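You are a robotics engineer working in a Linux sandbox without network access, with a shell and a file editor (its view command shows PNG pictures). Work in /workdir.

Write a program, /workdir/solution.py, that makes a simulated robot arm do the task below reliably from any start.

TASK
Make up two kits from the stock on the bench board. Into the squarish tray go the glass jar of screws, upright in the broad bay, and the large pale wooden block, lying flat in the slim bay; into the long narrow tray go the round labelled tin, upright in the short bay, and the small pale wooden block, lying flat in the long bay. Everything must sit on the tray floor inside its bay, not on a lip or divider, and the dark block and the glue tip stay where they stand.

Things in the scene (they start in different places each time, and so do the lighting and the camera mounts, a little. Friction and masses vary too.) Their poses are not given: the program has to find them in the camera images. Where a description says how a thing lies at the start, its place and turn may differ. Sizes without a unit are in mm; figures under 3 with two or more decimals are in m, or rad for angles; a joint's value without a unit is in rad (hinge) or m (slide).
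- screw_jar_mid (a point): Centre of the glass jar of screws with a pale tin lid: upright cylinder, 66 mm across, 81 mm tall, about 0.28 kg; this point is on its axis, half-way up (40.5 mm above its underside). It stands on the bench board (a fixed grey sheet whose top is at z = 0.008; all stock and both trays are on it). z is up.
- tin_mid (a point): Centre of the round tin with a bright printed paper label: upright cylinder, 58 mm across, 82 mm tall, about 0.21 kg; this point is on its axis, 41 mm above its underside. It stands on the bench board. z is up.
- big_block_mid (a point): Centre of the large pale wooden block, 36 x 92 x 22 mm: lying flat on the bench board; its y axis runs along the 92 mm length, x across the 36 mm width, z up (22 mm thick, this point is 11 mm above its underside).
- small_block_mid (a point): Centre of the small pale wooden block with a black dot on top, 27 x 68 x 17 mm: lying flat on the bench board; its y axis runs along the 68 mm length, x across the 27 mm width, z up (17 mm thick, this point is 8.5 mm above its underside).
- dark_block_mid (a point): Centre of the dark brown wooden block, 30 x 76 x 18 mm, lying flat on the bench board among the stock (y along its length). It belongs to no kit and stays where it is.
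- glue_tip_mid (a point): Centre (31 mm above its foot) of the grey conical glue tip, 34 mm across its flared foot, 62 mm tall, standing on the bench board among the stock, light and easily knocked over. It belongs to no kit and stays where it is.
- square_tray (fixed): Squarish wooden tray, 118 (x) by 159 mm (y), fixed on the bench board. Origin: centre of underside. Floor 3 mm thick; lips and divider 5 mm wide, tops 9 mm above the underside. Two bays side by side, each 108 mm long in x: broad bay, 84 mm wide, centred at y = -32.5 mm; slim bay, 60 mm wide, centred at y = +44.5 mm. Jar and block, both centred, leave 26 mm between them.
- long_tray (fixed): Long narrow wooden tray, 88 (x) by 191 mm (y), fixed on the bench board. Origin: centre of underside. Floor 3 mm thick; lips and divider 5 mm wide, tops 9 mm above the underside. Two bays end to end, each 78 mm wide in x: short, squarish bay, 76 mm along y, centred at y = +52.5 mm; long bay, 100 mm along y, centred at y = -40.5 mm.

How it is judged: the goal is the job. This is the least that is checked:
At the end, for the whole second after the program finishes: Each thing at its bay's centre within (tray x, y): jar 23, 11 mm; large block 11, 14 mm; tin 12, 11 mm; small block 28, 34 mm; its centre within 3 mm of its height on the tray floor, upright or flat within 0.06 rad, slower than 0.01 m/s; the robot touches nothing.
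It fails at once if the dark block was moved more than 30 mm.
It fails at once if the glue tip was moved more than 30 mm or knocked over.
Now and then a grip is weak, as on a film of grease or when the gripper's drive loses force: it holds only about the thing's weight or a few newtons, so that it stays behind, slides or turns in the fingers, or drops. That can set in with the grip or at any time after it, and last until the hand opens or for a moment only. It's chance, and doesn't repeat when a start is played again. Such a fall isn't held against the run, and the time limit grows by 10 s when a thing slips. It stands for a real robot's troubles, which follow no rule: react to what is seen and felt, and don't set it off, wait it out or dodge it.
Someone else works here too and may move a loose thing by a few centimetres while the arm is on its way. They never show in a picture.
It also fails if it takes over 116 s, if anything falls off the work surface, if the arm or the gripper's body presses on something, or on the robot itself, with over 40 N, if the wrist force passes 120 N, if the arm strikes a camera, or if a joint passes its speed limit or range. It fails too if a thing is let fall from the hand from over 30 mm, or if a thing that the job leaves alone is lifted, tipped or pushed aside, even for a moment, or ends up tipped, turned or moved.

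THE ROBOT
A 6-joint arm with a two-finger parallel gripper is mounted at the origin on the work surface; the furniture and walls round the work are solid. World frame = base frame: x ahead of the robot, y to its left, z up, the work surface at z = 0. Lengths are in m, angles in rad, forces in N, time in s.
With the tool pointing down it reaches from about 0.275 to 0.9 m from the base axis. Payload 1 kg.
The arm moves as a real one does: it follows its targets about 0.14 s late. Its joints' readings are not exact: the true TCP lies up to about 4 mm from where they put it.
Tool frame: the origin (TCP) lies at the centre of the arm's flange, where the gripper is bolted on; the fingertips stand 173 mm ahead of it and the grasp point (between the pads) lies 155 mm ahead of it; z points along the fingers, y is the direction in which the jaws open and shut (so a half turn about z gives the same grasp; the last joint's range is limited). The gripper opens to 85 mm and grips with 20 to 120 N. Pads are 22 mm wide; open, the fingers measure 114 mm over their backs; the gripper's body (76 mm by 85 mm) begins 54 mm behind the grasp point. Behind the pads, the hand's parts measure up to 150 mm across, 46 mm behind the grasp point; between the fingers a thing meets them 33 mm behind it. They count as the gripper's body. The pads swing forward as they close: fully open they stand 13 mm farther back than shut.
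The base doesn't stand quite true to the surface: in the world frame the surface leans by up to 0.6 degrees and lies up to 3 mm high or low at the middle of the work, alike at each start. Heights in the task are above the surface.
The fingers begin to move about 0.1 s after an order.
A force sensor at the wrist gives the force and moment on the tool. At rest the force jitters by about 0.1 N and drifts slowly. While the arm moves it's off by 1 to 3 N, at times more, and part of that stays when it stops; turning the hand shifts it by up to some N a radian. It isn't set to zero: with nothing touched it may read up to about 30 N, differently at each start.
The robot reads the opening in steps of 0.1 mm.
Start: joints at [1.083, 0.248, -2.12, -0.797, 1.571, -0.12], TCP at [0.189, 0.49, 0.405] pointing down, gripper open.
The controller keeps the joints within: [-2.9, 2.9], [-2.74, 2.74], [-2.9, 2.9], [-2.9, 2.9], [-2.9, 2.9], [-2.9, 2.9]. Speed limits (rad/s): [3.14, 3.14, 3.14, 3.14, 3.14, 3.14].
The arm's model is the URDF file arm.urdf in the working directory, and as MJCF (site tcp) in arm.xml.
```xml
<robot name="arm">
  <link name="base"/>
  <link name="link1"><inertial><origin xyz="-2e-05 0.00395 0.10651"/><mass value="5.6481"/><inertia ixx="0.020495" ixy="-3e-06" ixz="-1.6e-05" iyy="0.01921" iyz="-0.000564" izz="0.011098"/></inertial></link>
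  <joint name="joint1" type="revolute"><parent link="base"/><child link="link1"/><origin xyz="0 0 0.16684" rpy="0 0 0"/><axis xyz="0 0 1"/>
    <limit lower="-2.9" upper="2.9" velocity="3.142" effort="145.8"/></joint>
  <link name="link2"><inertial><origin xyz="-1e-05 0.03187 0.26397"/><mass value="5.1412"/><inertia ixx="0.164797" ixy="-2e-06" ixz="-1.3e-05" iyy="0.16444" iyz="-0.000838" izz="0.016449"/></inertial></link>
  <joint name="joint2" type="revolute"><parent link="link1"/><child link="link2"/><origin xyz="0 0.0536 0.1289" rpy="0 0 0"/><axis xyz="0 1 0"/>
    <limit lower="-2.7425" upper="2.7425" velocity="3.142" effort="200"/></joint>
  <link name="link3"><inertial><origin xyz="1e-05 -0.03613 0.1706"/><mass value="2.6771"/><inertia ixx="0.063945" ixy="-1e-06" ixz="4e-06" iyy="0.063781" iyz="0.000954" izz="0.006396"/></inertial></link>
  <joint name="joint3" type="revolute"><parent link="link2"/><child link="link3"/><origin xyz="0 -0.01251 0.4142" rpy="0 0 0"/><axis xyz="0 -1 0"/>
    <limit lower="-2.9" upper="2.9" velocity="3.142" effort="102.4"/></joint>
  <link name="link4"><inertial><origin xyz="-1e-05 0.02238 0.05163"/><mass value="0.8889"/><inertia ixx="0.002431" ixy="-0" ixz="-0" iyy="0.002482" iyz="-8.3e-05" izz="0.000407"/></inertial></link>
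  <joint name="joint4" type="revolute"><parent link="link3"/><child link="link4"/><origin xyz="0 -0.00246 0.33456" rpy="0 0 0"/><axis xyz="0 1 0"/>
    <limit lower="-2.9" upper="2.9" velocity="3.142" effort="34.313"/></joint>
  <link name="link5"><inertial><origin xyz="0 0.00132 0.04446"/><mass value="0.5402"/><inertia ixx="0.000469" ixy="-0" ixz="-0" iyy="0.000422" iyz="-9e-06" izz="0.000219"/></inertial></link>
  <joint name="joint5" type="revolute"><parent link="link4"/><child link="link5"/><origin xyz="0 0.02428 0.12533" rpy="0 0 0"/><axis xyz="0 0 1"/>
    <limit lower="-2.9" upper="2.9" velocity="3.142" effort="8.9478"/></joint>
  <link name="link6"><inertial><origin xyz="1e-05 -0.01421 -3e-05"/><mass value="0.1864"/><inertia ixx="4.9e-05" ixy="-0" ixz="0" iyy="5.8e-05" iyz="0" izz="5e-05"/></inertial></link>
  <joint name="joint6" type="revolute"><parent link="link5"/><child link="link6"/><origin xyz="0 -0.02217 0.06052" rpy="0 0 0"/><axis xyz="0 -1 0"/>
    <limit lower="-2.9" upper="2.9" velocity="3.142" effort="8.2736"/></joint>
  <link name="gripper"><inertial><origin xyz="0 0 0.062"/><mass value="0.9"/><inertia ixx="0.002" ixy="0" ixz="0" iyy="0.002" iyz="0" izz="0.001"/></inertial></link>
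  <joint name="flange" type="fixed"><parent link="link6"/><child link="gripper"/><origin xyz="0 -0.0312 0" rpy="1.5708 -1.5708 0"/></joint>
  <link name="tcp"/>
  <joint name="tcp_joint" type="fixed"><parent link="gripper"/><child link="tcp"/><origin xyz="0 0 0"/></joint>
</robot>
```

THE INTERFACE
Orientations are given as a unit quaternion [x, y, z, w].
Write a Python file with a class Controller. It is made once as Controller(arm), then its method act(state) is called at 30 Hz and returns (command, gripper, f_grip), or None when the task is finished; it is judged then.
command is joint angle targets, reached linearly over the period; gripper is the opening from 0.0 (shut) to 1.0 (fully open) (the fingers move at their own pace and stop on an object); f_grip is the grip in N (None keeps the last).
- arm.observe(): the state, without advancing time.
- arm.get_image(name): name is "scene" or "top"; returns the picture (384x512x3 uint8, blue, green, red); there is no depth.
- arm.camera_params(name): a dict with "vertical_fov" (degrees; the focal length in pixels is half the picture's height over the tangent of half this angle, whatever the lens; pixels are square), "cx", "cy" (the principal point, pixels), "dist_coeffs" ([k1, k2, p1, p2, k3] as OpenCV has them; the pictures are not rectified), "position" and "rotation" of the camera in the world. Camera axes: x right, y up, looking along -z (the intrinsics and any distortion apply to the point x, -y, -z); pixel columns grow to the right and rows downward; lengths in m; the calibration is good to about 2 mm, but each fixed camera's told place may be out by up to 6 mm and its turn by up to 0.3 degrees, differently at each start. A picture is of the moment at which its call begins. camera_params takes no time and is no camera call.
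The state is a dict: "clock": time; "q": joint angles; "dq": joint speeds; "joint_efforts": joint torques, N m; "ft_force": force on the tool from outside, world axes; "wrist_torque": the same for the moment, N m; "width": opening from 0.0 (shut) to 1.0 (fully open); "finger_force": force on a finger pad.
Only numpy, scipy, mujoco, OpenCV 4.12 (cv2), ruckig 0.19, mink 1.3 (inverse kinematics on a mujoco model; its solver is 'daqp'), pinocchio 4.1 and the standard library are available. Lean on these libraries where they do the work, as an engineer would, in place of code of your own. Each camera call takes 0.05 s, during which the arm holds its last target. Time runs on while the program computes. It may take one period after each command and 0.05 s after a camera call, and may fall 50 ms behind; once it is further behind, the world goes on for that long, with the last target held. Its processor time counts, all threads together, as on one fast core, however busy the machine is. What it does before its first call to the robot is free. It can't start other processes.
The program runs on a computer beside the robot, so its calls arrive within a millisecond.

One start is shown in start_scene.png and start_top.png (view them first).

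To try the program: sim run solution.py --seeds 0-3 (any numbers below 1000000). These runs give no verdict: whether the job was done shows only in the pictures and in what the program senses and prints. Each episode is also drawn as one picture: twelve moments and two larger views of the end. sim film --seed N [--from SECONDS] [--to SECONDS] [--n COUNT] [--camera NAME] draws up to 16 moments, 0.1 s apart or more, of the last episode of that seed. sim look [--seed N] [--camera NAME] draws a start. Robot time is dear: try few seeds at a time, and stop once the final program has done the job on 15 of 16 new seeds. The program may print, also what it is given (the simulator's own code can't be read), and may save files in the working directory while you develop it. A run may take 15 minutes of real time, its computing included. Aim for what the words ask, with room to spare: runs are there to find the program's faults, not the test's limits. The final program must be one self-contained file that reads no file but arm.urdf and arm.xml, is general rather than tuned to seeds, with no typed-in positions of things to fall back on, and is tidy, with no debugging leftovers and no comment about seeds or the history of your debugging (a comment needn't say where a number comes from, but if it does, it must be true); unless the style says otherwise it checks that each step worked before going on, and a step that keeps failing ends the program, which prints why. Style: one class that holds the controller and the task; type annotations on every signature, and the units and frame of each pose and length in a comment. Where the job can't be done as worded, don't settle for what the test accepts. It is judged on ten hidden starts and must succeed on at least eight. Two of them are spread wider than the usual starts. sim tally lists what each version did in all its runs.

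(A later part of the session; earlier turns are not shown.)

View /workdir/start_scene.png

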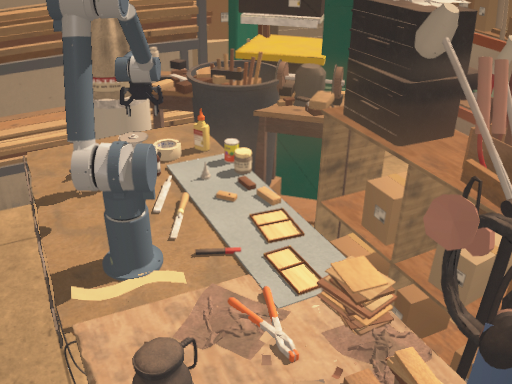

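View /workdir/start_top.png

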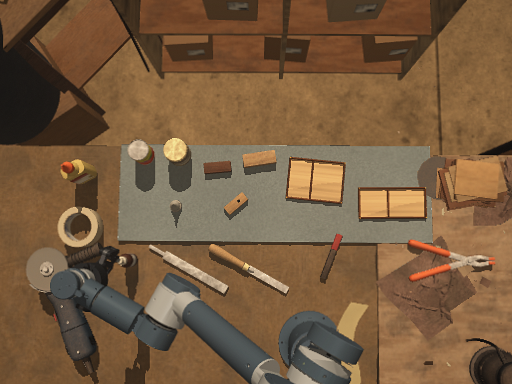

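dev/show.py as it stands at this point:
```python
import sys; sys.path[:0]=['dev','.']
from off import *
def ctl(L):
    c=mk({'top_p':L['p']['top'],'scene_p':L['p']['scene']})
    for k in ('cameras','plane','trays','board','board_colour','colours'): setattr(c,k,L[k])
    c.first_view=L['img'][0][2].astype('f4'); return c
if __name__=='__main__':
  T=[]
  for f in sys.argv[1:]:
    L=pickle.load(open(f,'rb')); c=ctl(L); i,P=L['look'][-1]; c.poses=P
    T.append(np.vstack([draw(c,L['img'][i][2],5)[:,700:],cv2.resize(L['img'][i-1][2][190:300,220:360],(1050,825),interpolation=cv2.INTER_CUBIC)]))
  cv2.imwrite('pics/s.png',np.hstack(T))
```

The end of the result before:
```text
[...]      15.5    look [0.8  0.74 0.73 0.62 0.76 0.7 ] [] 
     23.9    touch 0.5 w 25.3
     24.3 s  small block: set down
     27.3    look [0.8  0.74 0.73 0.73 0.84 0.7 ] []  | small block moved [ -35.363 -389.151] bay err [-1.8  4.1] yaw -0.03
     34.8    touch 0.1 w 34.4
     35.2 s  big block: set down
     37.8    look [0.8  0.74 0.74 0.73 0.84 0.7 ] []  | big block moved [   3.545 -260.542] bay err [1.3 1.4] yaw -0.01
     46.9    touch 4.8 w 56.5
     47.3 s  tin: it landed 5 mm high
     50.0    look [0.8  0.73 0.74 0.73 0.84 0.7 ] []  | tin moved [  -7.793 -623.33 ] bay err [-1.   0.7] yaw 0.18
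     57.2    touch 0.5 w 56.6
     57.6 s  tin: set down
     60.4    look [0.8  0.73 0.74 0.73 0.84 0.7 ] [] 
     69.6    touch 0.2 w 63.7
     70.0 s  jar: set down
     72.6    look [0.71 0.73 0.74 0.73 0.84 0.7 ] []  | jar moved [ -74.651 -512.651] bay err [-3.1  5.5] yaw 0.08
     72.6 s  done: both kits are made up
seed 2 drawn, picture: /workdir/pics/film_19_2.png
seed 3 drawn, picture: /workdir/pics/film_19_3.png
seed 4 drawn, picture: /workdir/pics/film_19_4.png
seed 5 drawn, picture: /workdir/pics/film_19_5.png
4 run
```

```bash
cd /workdir; python - <<'E'
import pickle,numpy as np,cv2,sys
sys.path[:0]=['dev','.']
from show import *
np.set_printoptions(precision=1,suppress=True,linewidth=200)
L=pickle.load(open('/workdir/data/r1799216199306.pkl','rb'))
for i,j in L['jobs']: print(j.name,j.pick*1e3,j.place*1e3)
for k,(st,t,h,o) in enumerate(L['log']):
    if 46.5<st['clock']<47.4 or (40.7<st['clock']<42.8 and k%2==0) or (56.8<st['clock']<57.6 and k%2==0): print('%.2f'%st['clock'],t[:3]*1e3,(h-t)[:3]*1e3,st['ft_force'],round(st['width']*85,1),round(st['finger_force'],1),st['wrist_torque']*100)
c=ctl(L);T=[]
for k in (4,5):
    i,P=L['look'][k]; r=[]
    for n,im in (('top',L['img'][i][2]),('scene',L['img'][i-1][2])):
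        u,v=c._project(c.cameras[n],np.array([[*P['tin'][:2],.04]]))[0].astype(int)
        r.append(cv2.resize(im[v-28:v+28,u-28:u+28],None,fx=10,fy=10,interpolation=cv2.INTER_CUBIC))
    T.append(np.hstack(r))
cv2.imwrite('pics/s.png',np.vstack(T))
E
sim film --seed 5 --from 40.5 --to 48 --n 16
```

View /workdir/pics/s.png

```text
small block [ 426.2  129.8 -334.7] [ 391.9 -263.7 -182.1]
big block [ 447.5  287.9 -892.2] [  449.6    26.1 -1655.1]
tin [ 415.7  451.9 -785.4] [ 408.8 -172.2 -182.1]
tin [ 407.9 -171.4 -261.8] [ 408.8 -172.2 -182.1]
jar [515.2 467.7   0. ] [443.2 -50.7 -84.3]
40.72 [415.7 451.9  81.6] [ 0.1 -0.   8. ] [  4.2 -17.5  -3. ] 84.0 0.0 [-110.   -35.8   67. ]
40.78 [415.7 451.9  78.7] [ 0.1 -0.   7.6] [  4.3 -17.4  -2.9] 84.0 0.0 [-109.   -36.7   67.2]
40.85 [415.7 451.9  77.9] [ 0.1 -0.   5. ] [  4.1 -17.6  -2.9] 84.0 0.0 [-107.4  -36.    66.3]
40.92 [415.7 451.9  77.9] [-0.1 -0.2  2. ] [  4.  -17.3  -3.2] 84.0 0.0 [-107.9  -36.6   66.8]
40.98 [415.7 451.9  77.9] [-0.3 -0.3  0.3] [  4.4 -17.2  -3.7] 84.0 0.0 [-109.5  -36.5   67.2]
41.05 [415.7 451.9  77.9] [-0.  -0.1  0.2] [  4.  -17.3  -3.1] 84.0 0.0 [-109.4  -37.6   65.7]
41.12 [415.7 451.9  77.9] [0.1 0.  0.2] [  4.1 -17.2  -2.9] 84.0 0.0 [-109.7  -36.6   66.1]
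41.18 [415.7 451.9  77.9] [0.1 0.  0.2] [  4.2 -17.4  -3. ] 84.0 0.0 [-109.3  -36.7   66.4]
41.25 [415.7 451.9  77.9] [0.1 0.1 0.3] [  4.3 -17.1  -3.1] 76.2 0.0 [-109.6  -37.3   66.1]
41.32 [415.7 451.9  77.9] [0.1 0.  0.2] [  4.2 -17.3  -3.1] 67.2 0.0 [-109.5  -37.4   66.4]
41.38 [415.7 451.9  77.9] [-0.   0.2  0.2] [  2.2 -16.   -1.2] 57.7 1.7 [-104.4  -25.4   69.4]
41.45 [415.7 451.9  77.9] [0.3 0.5 0.6] [  3.9 -16.   -0.4] 56.5 54.4 [-90.6 -45.3  67.1]
41.52 [415.7 451.9  77.9] [0.3 0.4 0.6] [  4.3 -17.1  -1.2] 56.5 54.3 [-101.9  -40.2   66.5]
41.58 [415.7 451.9  78.4] [0.4 0.4 0.1] [  4.3 -17.2  -1.9] 56.5 54.4 [-101.   -35.3   66.2]
41.65 [415.7 451.9  81.7] [ 0.3  0.4 -3.2] [  4.4 -16.9  -2. ] 56.5 54.4 [-104.7  -37.2   64.2]
41.72 [415.7 451.9  88.6] [  0.4   0.4 -10. ] [  4.2 -16.8  -2.1] 56.5 54.4 [-104.3  -33.8   65.5]
41.78 [415.7 451.9  96.5] [ -0.5  -0.5 -17.9] [  4.6 -16.9  -5.3] 56.5 54.2 [-101.   -40.1   66. ]
41.85 [415.7 451.9 104.5] [ -2.   -1.8 -22.8] [  3.3 -17.2  -6.9] 56.5 54.1 [-112.6  -31.3   66.8]
41.92 [415.7 451.9 111.6] [ -1.1  -1.  -21.1] [  4.6 -16.4  -4.8] 56.5 54.1 [-104.2  -39.6   66.2]
41.98 [415.7 451.9 115.3] [ -0.6  -0.7 -15.6] [  4.2 -17.1  -4.4] 56.5 54.1 [-108.   -39.5   66.6]
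42.05 [415.7 451.9 115.9] [-1.1 -0.8 -9. ] [  4.1 -17.2  -4.4] 56.5 54.1 [-108.7  -35.1   66.9]
42.12 [415.7 451.9 115.9] [-0.6 -0.6 -3.6] [  3.9 -17.5  -4.3] 56.5 54.1 [-109.3  -37.7   66.4]
42.18 [415.7 451.9 115.9] [-0.3 -0.2 -1.1] [  3.8 -17.1  -4. ] 56.5 54.1 [-106.   -38.9   65. ]
42.25 [415.7 451.9 115.9] [-0.6 -0.6 -1. ] [  4.  -17.   -5.3] 56.5 54.1 [-108.3  -37.6   67.8]
42.32 [415.7 451.9 115.9] [-0.8 -0.7 -1.2] [  3.9 -17.2  -5.4] 56.5 54.1 [-110.2  -37.    67.3]
42.38 [415.6 451.9 115.9] [-0.6 -0.5 -1. ] [  3.9 -17.2  -5.4] 56.5 54.1 [-108.8  -37.1   67.7]
42.45 [414.9 452.  115.9] [ 0.4 -0.5 -0.8] [  4.1 -17.2  -5.4] 56.5 54.1 [-109.2  -38.4   66.8]
42.52 [412.1 452.4 116. ] [ 3.2 -0.8 -0.7] [  3.7 -17.3  -5.2] 56.5 54.1 [-109.4  -36.2   67.1]
42.58 [406.6 453.2 116. ] [ 8.8 -1.5 -0.3] [  3.9 -17.   -5.4] 56.5 54.1 [-109.5  -35.8   66.9]
42.65 [398.5 453.7 116. ] [16.6 -2.1  0.5] [  5.6 -17.   -4.5] 56.5 54.1 [-109.2  -50.1   64.8]
42.72 [387.7 453.3 116. ] [22.9 -1.5  0.4] [  5.6 -16.9  -4.9] 56.5 54.1 [-108.1  -47.1   65. ]
42.78 [374.7 451.  116. ] [27.9  1.3  0. ] [  4.6 -17.   -5.2] 56.5 54.1 [-107.   -44.    66.2]
46.52 [ 408.8 -172.2   83.1] [ 1.  -0.5  7.3] [  3.3 -17.2  -4.8] 56.5 53.9 [-105.8  -31.1   68.5]
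46.55 [ 408.8 -172.2   82. ] [ 0.9 -0.4  6.9] [  2.7 -16.9  -4.9] 56.5 53.9 [-102.7  -31.7   70. ]
46.58 [ 408.8 -172.2   81.1] [ 0.7 -0.3  6.2] [  3.6 -17.   -5.2] 56.5 53.9 [-105.1  -31.1   69. ]
46.62 [ 408.8 -172.2   80.3] [ 0.6 -0.2  5.5] [  3.3 -17.3  -5.6] 56.5 53.9 [-104.2  -29.8   69.1]
46.65 [ 408.8 -172.2   79.7] [ 0.4 -0.2  4.7] [  2.7 -17.6  -5.5] 56.5 53.9 [-104.6  -29.5   70.1]
46.68 [ 408.8 -172.2   79.1] [ 0.4 -0.1  4. ] [  2.6 -17.4  -4.7] 56.5 53.9 [-104.   -29.    70.9]
46.72 [ 408.8 -172.2   78.7] [ 0.3 -0.1  3.4] [  2.9 -17.3  -5. ] 56.5 53.9 [-105.9  -31.9   70.1]
46.75 [ 408.8 -172.2   78.3] [ 0.2 -0.   2.8] [  3.2 -17.   -5.6] 56.5 53.9 [-103.9  -30.2   70.2]
46.78 [ 408.8 -172.2   80.7] [ 0.4 -0.3  0. ] [  1.7 -17.4   0.3] 56.5 54.1 [-88.4   5.3  75.4]
46.82 [ 408.8 -172.2   80.7] [ 0.9 -0.4 -0.1] [  1.8 -17.3   1.4] 56.5 54.2 [-78.6   5.1  74.8]
46.85 [ 408.8 -172.2   80.7] [ 1.1 -0.6 -0.2] [  1.6 -17.5   3.2] 56.5 54.4 [-78.3  10.2  74.7]
46.88 [ 408.8 -172.2   80.7] [ 1.1 -0.5 -0.1] [  2.7 -17.1   0.2] 56.5 54.5 [-82.8 -15.9  71.5]
46.92 [ 408.8 -172.2   80.7] [ 1.2 -0.5 -0.1] [  2.3 -17.1   1.4] 56.5 54.4 [-86.9  -8.9  71.5]
46.95 [ 408.8 -172.2   80.7] [ 1.2 -0.5 -0.1] [  2.6 -17.3   1.1] 56.5 54.5 [-82.4 -11.5  71.7]
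46.98 [ 408.8 -172.2   80.7] [ 1.2 -0.5 -0.1] [  2.5 -17.5   1.1] 56.5 54.5 [-82.9 -20.6  70.9]
47.02 [ 408.8 -172.2   80.7] [ 1.2 -0.5 -0.1] [  3.  -17.5   0.2] 56.5 54.4 [-89.9 -28.9  70.7]
47.05 [ 408.8 -172.2   80.7] [ 0.6 -0.4 -0.5] [  2.8 -18.   -3.5] 60.0 0.0 [-108.1  -29.6   69.5]
47.08 [ 408.8 -172.2   80.7] [-0.1 -0.1 -1. ] [  2.7 -17.4  -3.8] 64.7 0.0 [-102.9  -27.1   69.7]
47.12 [ 408.8 -172.2   80.7] [-0.3  0.2 -1.1] [  2.6 -17.1  -3.3] 69.3 0.0 [-102.4  -28.7   70.9]
47.15 [ 408.8 -172.2   80.7] [-0.2  0.1 -0.9] [  3.2 -17.3  -3.2] 73.3 0.0 [-102.7  -32.1   69.5]
47.18 [ 408.8 -172.2   80.7] [-0.1 -0.  -0.7] [  3.3 -17.5  -3.5] 73.9 0.0 [-104.5  -31.2   69.5]
47.22 [ 408.8 -172.2   80.7] [-0.1 -0.  -0.6] [  3.2 -17.4  -3.5] 74.0 0.0 [-102.9  -30.6   69.4]
47.25 [ 408.8 -172.2   80.7] [-0.1  0.1 -0.5] [  3.  -17.   -3.6] 74.0 0.0 [-101.5  -30.8   69.5]
47.28 [ 408.8 -172.2   80.7] [-0.1  0.1 -0.4] [  3.  -17.2  -3.5] 74.0 0.0 [-103.1  -29.2   69.4]
47.32 [ 408.8 -172.2   80.8] [-0.1 -0.  -0.4] [  3.3 -17.3  -3.3] 74.0 0.0 [-102.9  -30.6   69.2]
47.35 [ 408.8 -172.2   81.2] [-0.1 -0.  -0.7] [  3.3 -17.2  -3.5] 74.0 0.0 [-102.5  -31.2   68.4]
47.38 [ 408.8 -172.2   82.3] [-0.1  0.  -1.8] [  3.3 -17.2  -3.4] 74.0 0.0 [-101.9  -30.1   70.2]
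56.85 [ 408.8 -172.2   77.1] [ 0.2 -0.1  2.2] [  2.9 -17.4  -4.8] 56.6 53.4 [-104.2  -29.    69.9]
56.92 [ 408.8 -172.2   76.3] [ 0.2 -0.1  2.1] [  3.6 -17.3  -4.9] 56.6 53.4 [-103.7  -31.    69.5]
56.98 [ 408.8 -172.2   75.5] [ 0.2 -0.1  2.1] [  3.5 -17.3  -4.7] 56.6 53.4 [-103.8  -31.9   70.5]
57.05 [ 408.8 -172.2   74.7] [ 0.2 -0.1  2.1] [  3.4 -17.1  -5.4] 56.6 53.4 [-103.5  -30.1   70.7]
57.12 [ 408.8 -172.2   76.5] [ 0.4 -0.3  0. ] [  2.1 -16.4  -0.9] 56.6 53.4 [-91.6  -3.1  68. ]
57.18 [ 408.8 -172.2   76.5] [ 0.8 -0.6 -0.1] [  1.3 -15.9   3.8] 56.6 53.9 [-79.   18.6  66.9]
57.25 [ 408.8 -172.2   76.5] [ 0.8 -0.6 -0.1] [  1.8 -16.    2.4] 56.6 53.9 [-86.7   7.7  66.4]
57.32 [ 408.8 -172.2   76.5] [ 0.8 -0.6 -0.1] [  1.8 -16.4   1.8] 56.6 53.9 [-87.3   7.   66.1]
57.38 [ 408.8 -172.2   76.5] [ 0.6 -0.4 -0.5] [  3.1 -17.3  -3.7] 60.1 0.0 [-103.1  -30.3   69. ]
57.45 [ 408.8 -172.2   76.5] [ 0.3 -0.2 -0.6] [  2.9 -17.4  -3.1] 69.4 0.0 [-103.6  -29.4   69.7]
57.52 [ 408.8 -172.2   76.5] [ 0.2 -0.2 -0.7] [  3.  -17.2  -3.4] 73.9 0.0 [-103.6  -30.3   69.3]
57.58 [ 408.8 -172.2   76.5] [ 0.2 -0.1 -0.6] [  3.  -17.5  -3.5] 74.0 0.0 [-102.2  -31.1   68.6]
picture: /workdir/pics/part_0_5.png
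```

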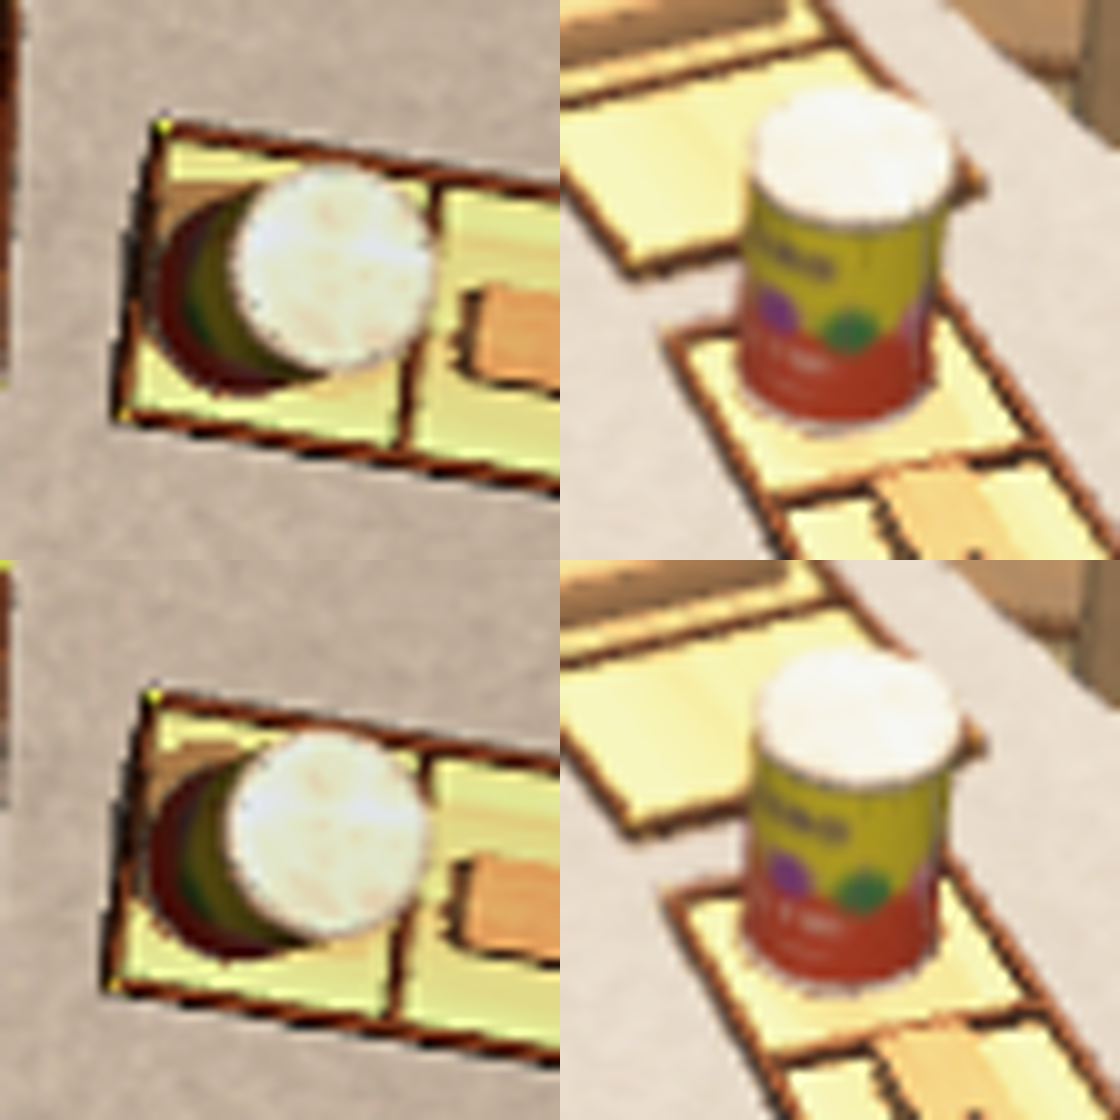

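```bash
cd /workdir; cat > dev/fit.py <<'E'
import sys; sys.path[:0]=['dev','.']
from show import *
from scipy.optimize import least_squares
R=[]
for f in sys.argv[2:]:
    L=pickle.load(open(f,'rb'))
    if 'jobs' not in L: continue
    c=ctl(L); cal=c.cameras['top']; obs=[]
    says=[t for _,t in L['say'] if ':' in t]
    for (k,j),t in zip(L['jobs'],says):
        if 'set down' not in t or k+1>=len(L['look']): continue
        a=L['look'][k][1][j.name]; b=L['look'][k+1][1][j.name]
        if c._rest_height(a)>0: continue
        P=np.array([[*p[:2],c._board_z(p)+c._rest_height(p)+S.THINGS[j.name].tall] for p in (a,b)])
        obs.append((j,c._project(cal,P),P[:,2]))
    R.append((c,c._camera('top'),L['sight'],obs))
def back(cam,uv,z):
    d=np.c_[cv2.undistortPoints(uv[:,None],cam.matrix,cam.distortion)[:,0],np.ones(len(uv))]@cam.rotation
    return (cam.position+d*((z-cam.position[2])/d[:,2])[:,None])[:,:2]
def res(x,pr=False):
    out=[]
    for c,told,sg,obs in R:
        c.cameras['top']=told; s2=[]
        for p,u in sg:
            r=p[:2]/np.linalg.norm(p[:2]); s2.append((p+np.r_[r*x[0]+np.array([-r[1],r[0]])*x[1],x[2]]*1e-3,u))
        c._fit_camera(s2); o=[]
        for j,uv,z in obs:
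            a,b=back(c.cameras['top'],uv,z); la=c._to_local(j.pick,a); lb=c._to_local(j.place,b)
            o+=[lb[0]*1e3,(lb[1]-la[1])*1e3]
        if pr: print(np.round(o,1), np.round((c.cameras['top'].position-told.position)*1e3,1))
        out+=o
    return np.array(out)
print(res([0,0,0],1).std())
for m in ([1,0,0],[0,0,1],[1,0,1],[1,1,1]):
    r=least_squares(lambda x:res(x*m),np.zeros(3)+.01,diff_step=None,x_scale=1,jac=lambda x:np.array([(res((x+e)*m)-res(x*m)) for e in np.eye(3)]).T,max_nfev=5); print(m,r.x*m,np.sqrt((r.fun**2).mean()))
res(r.x,1)
E
python dev/fit.py x data/r17992161*.pkl
```

```text
[ 1.   1.8 -1.5  0.3  3.6 -4.3 -2.5  6.4] [ 2.7 -0.7  2.9]
[ 2.2 -0.2 -1.6  0.1 -2.4  6.  -2.9  1. ] [-0.4  2.5 -3.3]
[-1.8  4.1 -1.4  1.3 -3.1  5.5] [0.2 1.  1.1]
[ 2.6 -0.1 -2.8 -3.6 -3.3  3.4 -2.7  5.7] [-2.5  0.2 -5.5]
3.12526619998617
[1, 0, 0] [0.27 0.   0.  ] 2.9923161987029383
[0, 0, 1] [0.   0.   0.27] 3.094231099346452
[1, 0, 1] [0.256 0.    0.092] 2.982489474633694
[1, 1, 1] [ 0.251 -0.042  0.09 ] 2.980419498952253
[ 0.8  1.7 -1.5  0.4  3.3 -4.1 -2.3  6.1] [ 2.8 -0.7  3.4]
[ 2.  -0.2 -1.6  0.2 -2.2  5.8 -2.7  1.1] [-0.3  2.5 -2.9]
[-1.6  3.9 -1.4  1.3 -2.9  5.3] [0.3 1.1 1.6]
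[ 2.4 -0.2 -2.8 -3.3 -3.   3.3 -2.5  5.4] [-2.4  0.2 -5. ]
```

```bash
cd /workdir; python - <<'E'
s=open('dev/fit.py').read()
a=s.index('for m in (')
s=s[:a]+'''r0=res(np.zeros(3)); J=np.array([(res(e*3)-r0)/3 for e in np.eye(3)]).T
for m in ([0],[2],[0,2],[0,1,2]):
    x=np.zeros(3); x[m]=np.linalg.lstsq(J[:,m],-r0,rcond=None)[0]; print(m,x,np.sqrt((res(x)**2).mean()), np.sqrt(np.diag(np.linalg.inv(J[:,m].T@J[:,m]))))
res(x,1)
'''
open('dev/fit.py','w').write(s)
E
python dev/fit.py x data/r17992161*.pkl
```

```text
[ 1.   1.8 -1.5  0.3  3.6 -4.3 -2.5  6.4] [ 2.7 -0.7  2.9]
[ 2.2 -0.2 -1.6  0.1 -2.4  6.  -2.9  1. ] [-0.4  2.5 -3.3]
[-1.8  4.1 -1.4  1.3 -3.1  5.5] [0.2 1.  1.1]
[ 2.6 -0.1 -2.8 -3.6 -3.3  3.4 -2.7  5.7] [-2.5  0.2 -5.5]
3.12526619998617
[0] [3.648 0.    0.   ] 1.8230293752591942 [0.26]
[2] [ 0.     0.    15.178] 0.9653305982827541 [0.926]
[0, 2] [ 0.744  0.    13.081] 0.9116260175446631 [0.424 1.512]
[0, 1, 2] [ 0.7    0.171 13.334] 0.9089973616293755 [0.44  0.456 1.655]
[-1.8  1.5  0.5  1.4  0.8 -0.9  0.7  0.7] [ 2.5 -0.5 16.2]
[-0.9  1.8 -0.1  2.1  0.7  0.8 -0.2 -0.1] [-0.5  3.8  7.8]
[ 1.1  0.1 -0.6  1.3 -0.2  0.9] [-0.   2.  13.6]
[-0.3  0.4 -0.4 -0.5 -0.3  0.1  0.1  0.4] [-2.8  0.7  7.5]
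```

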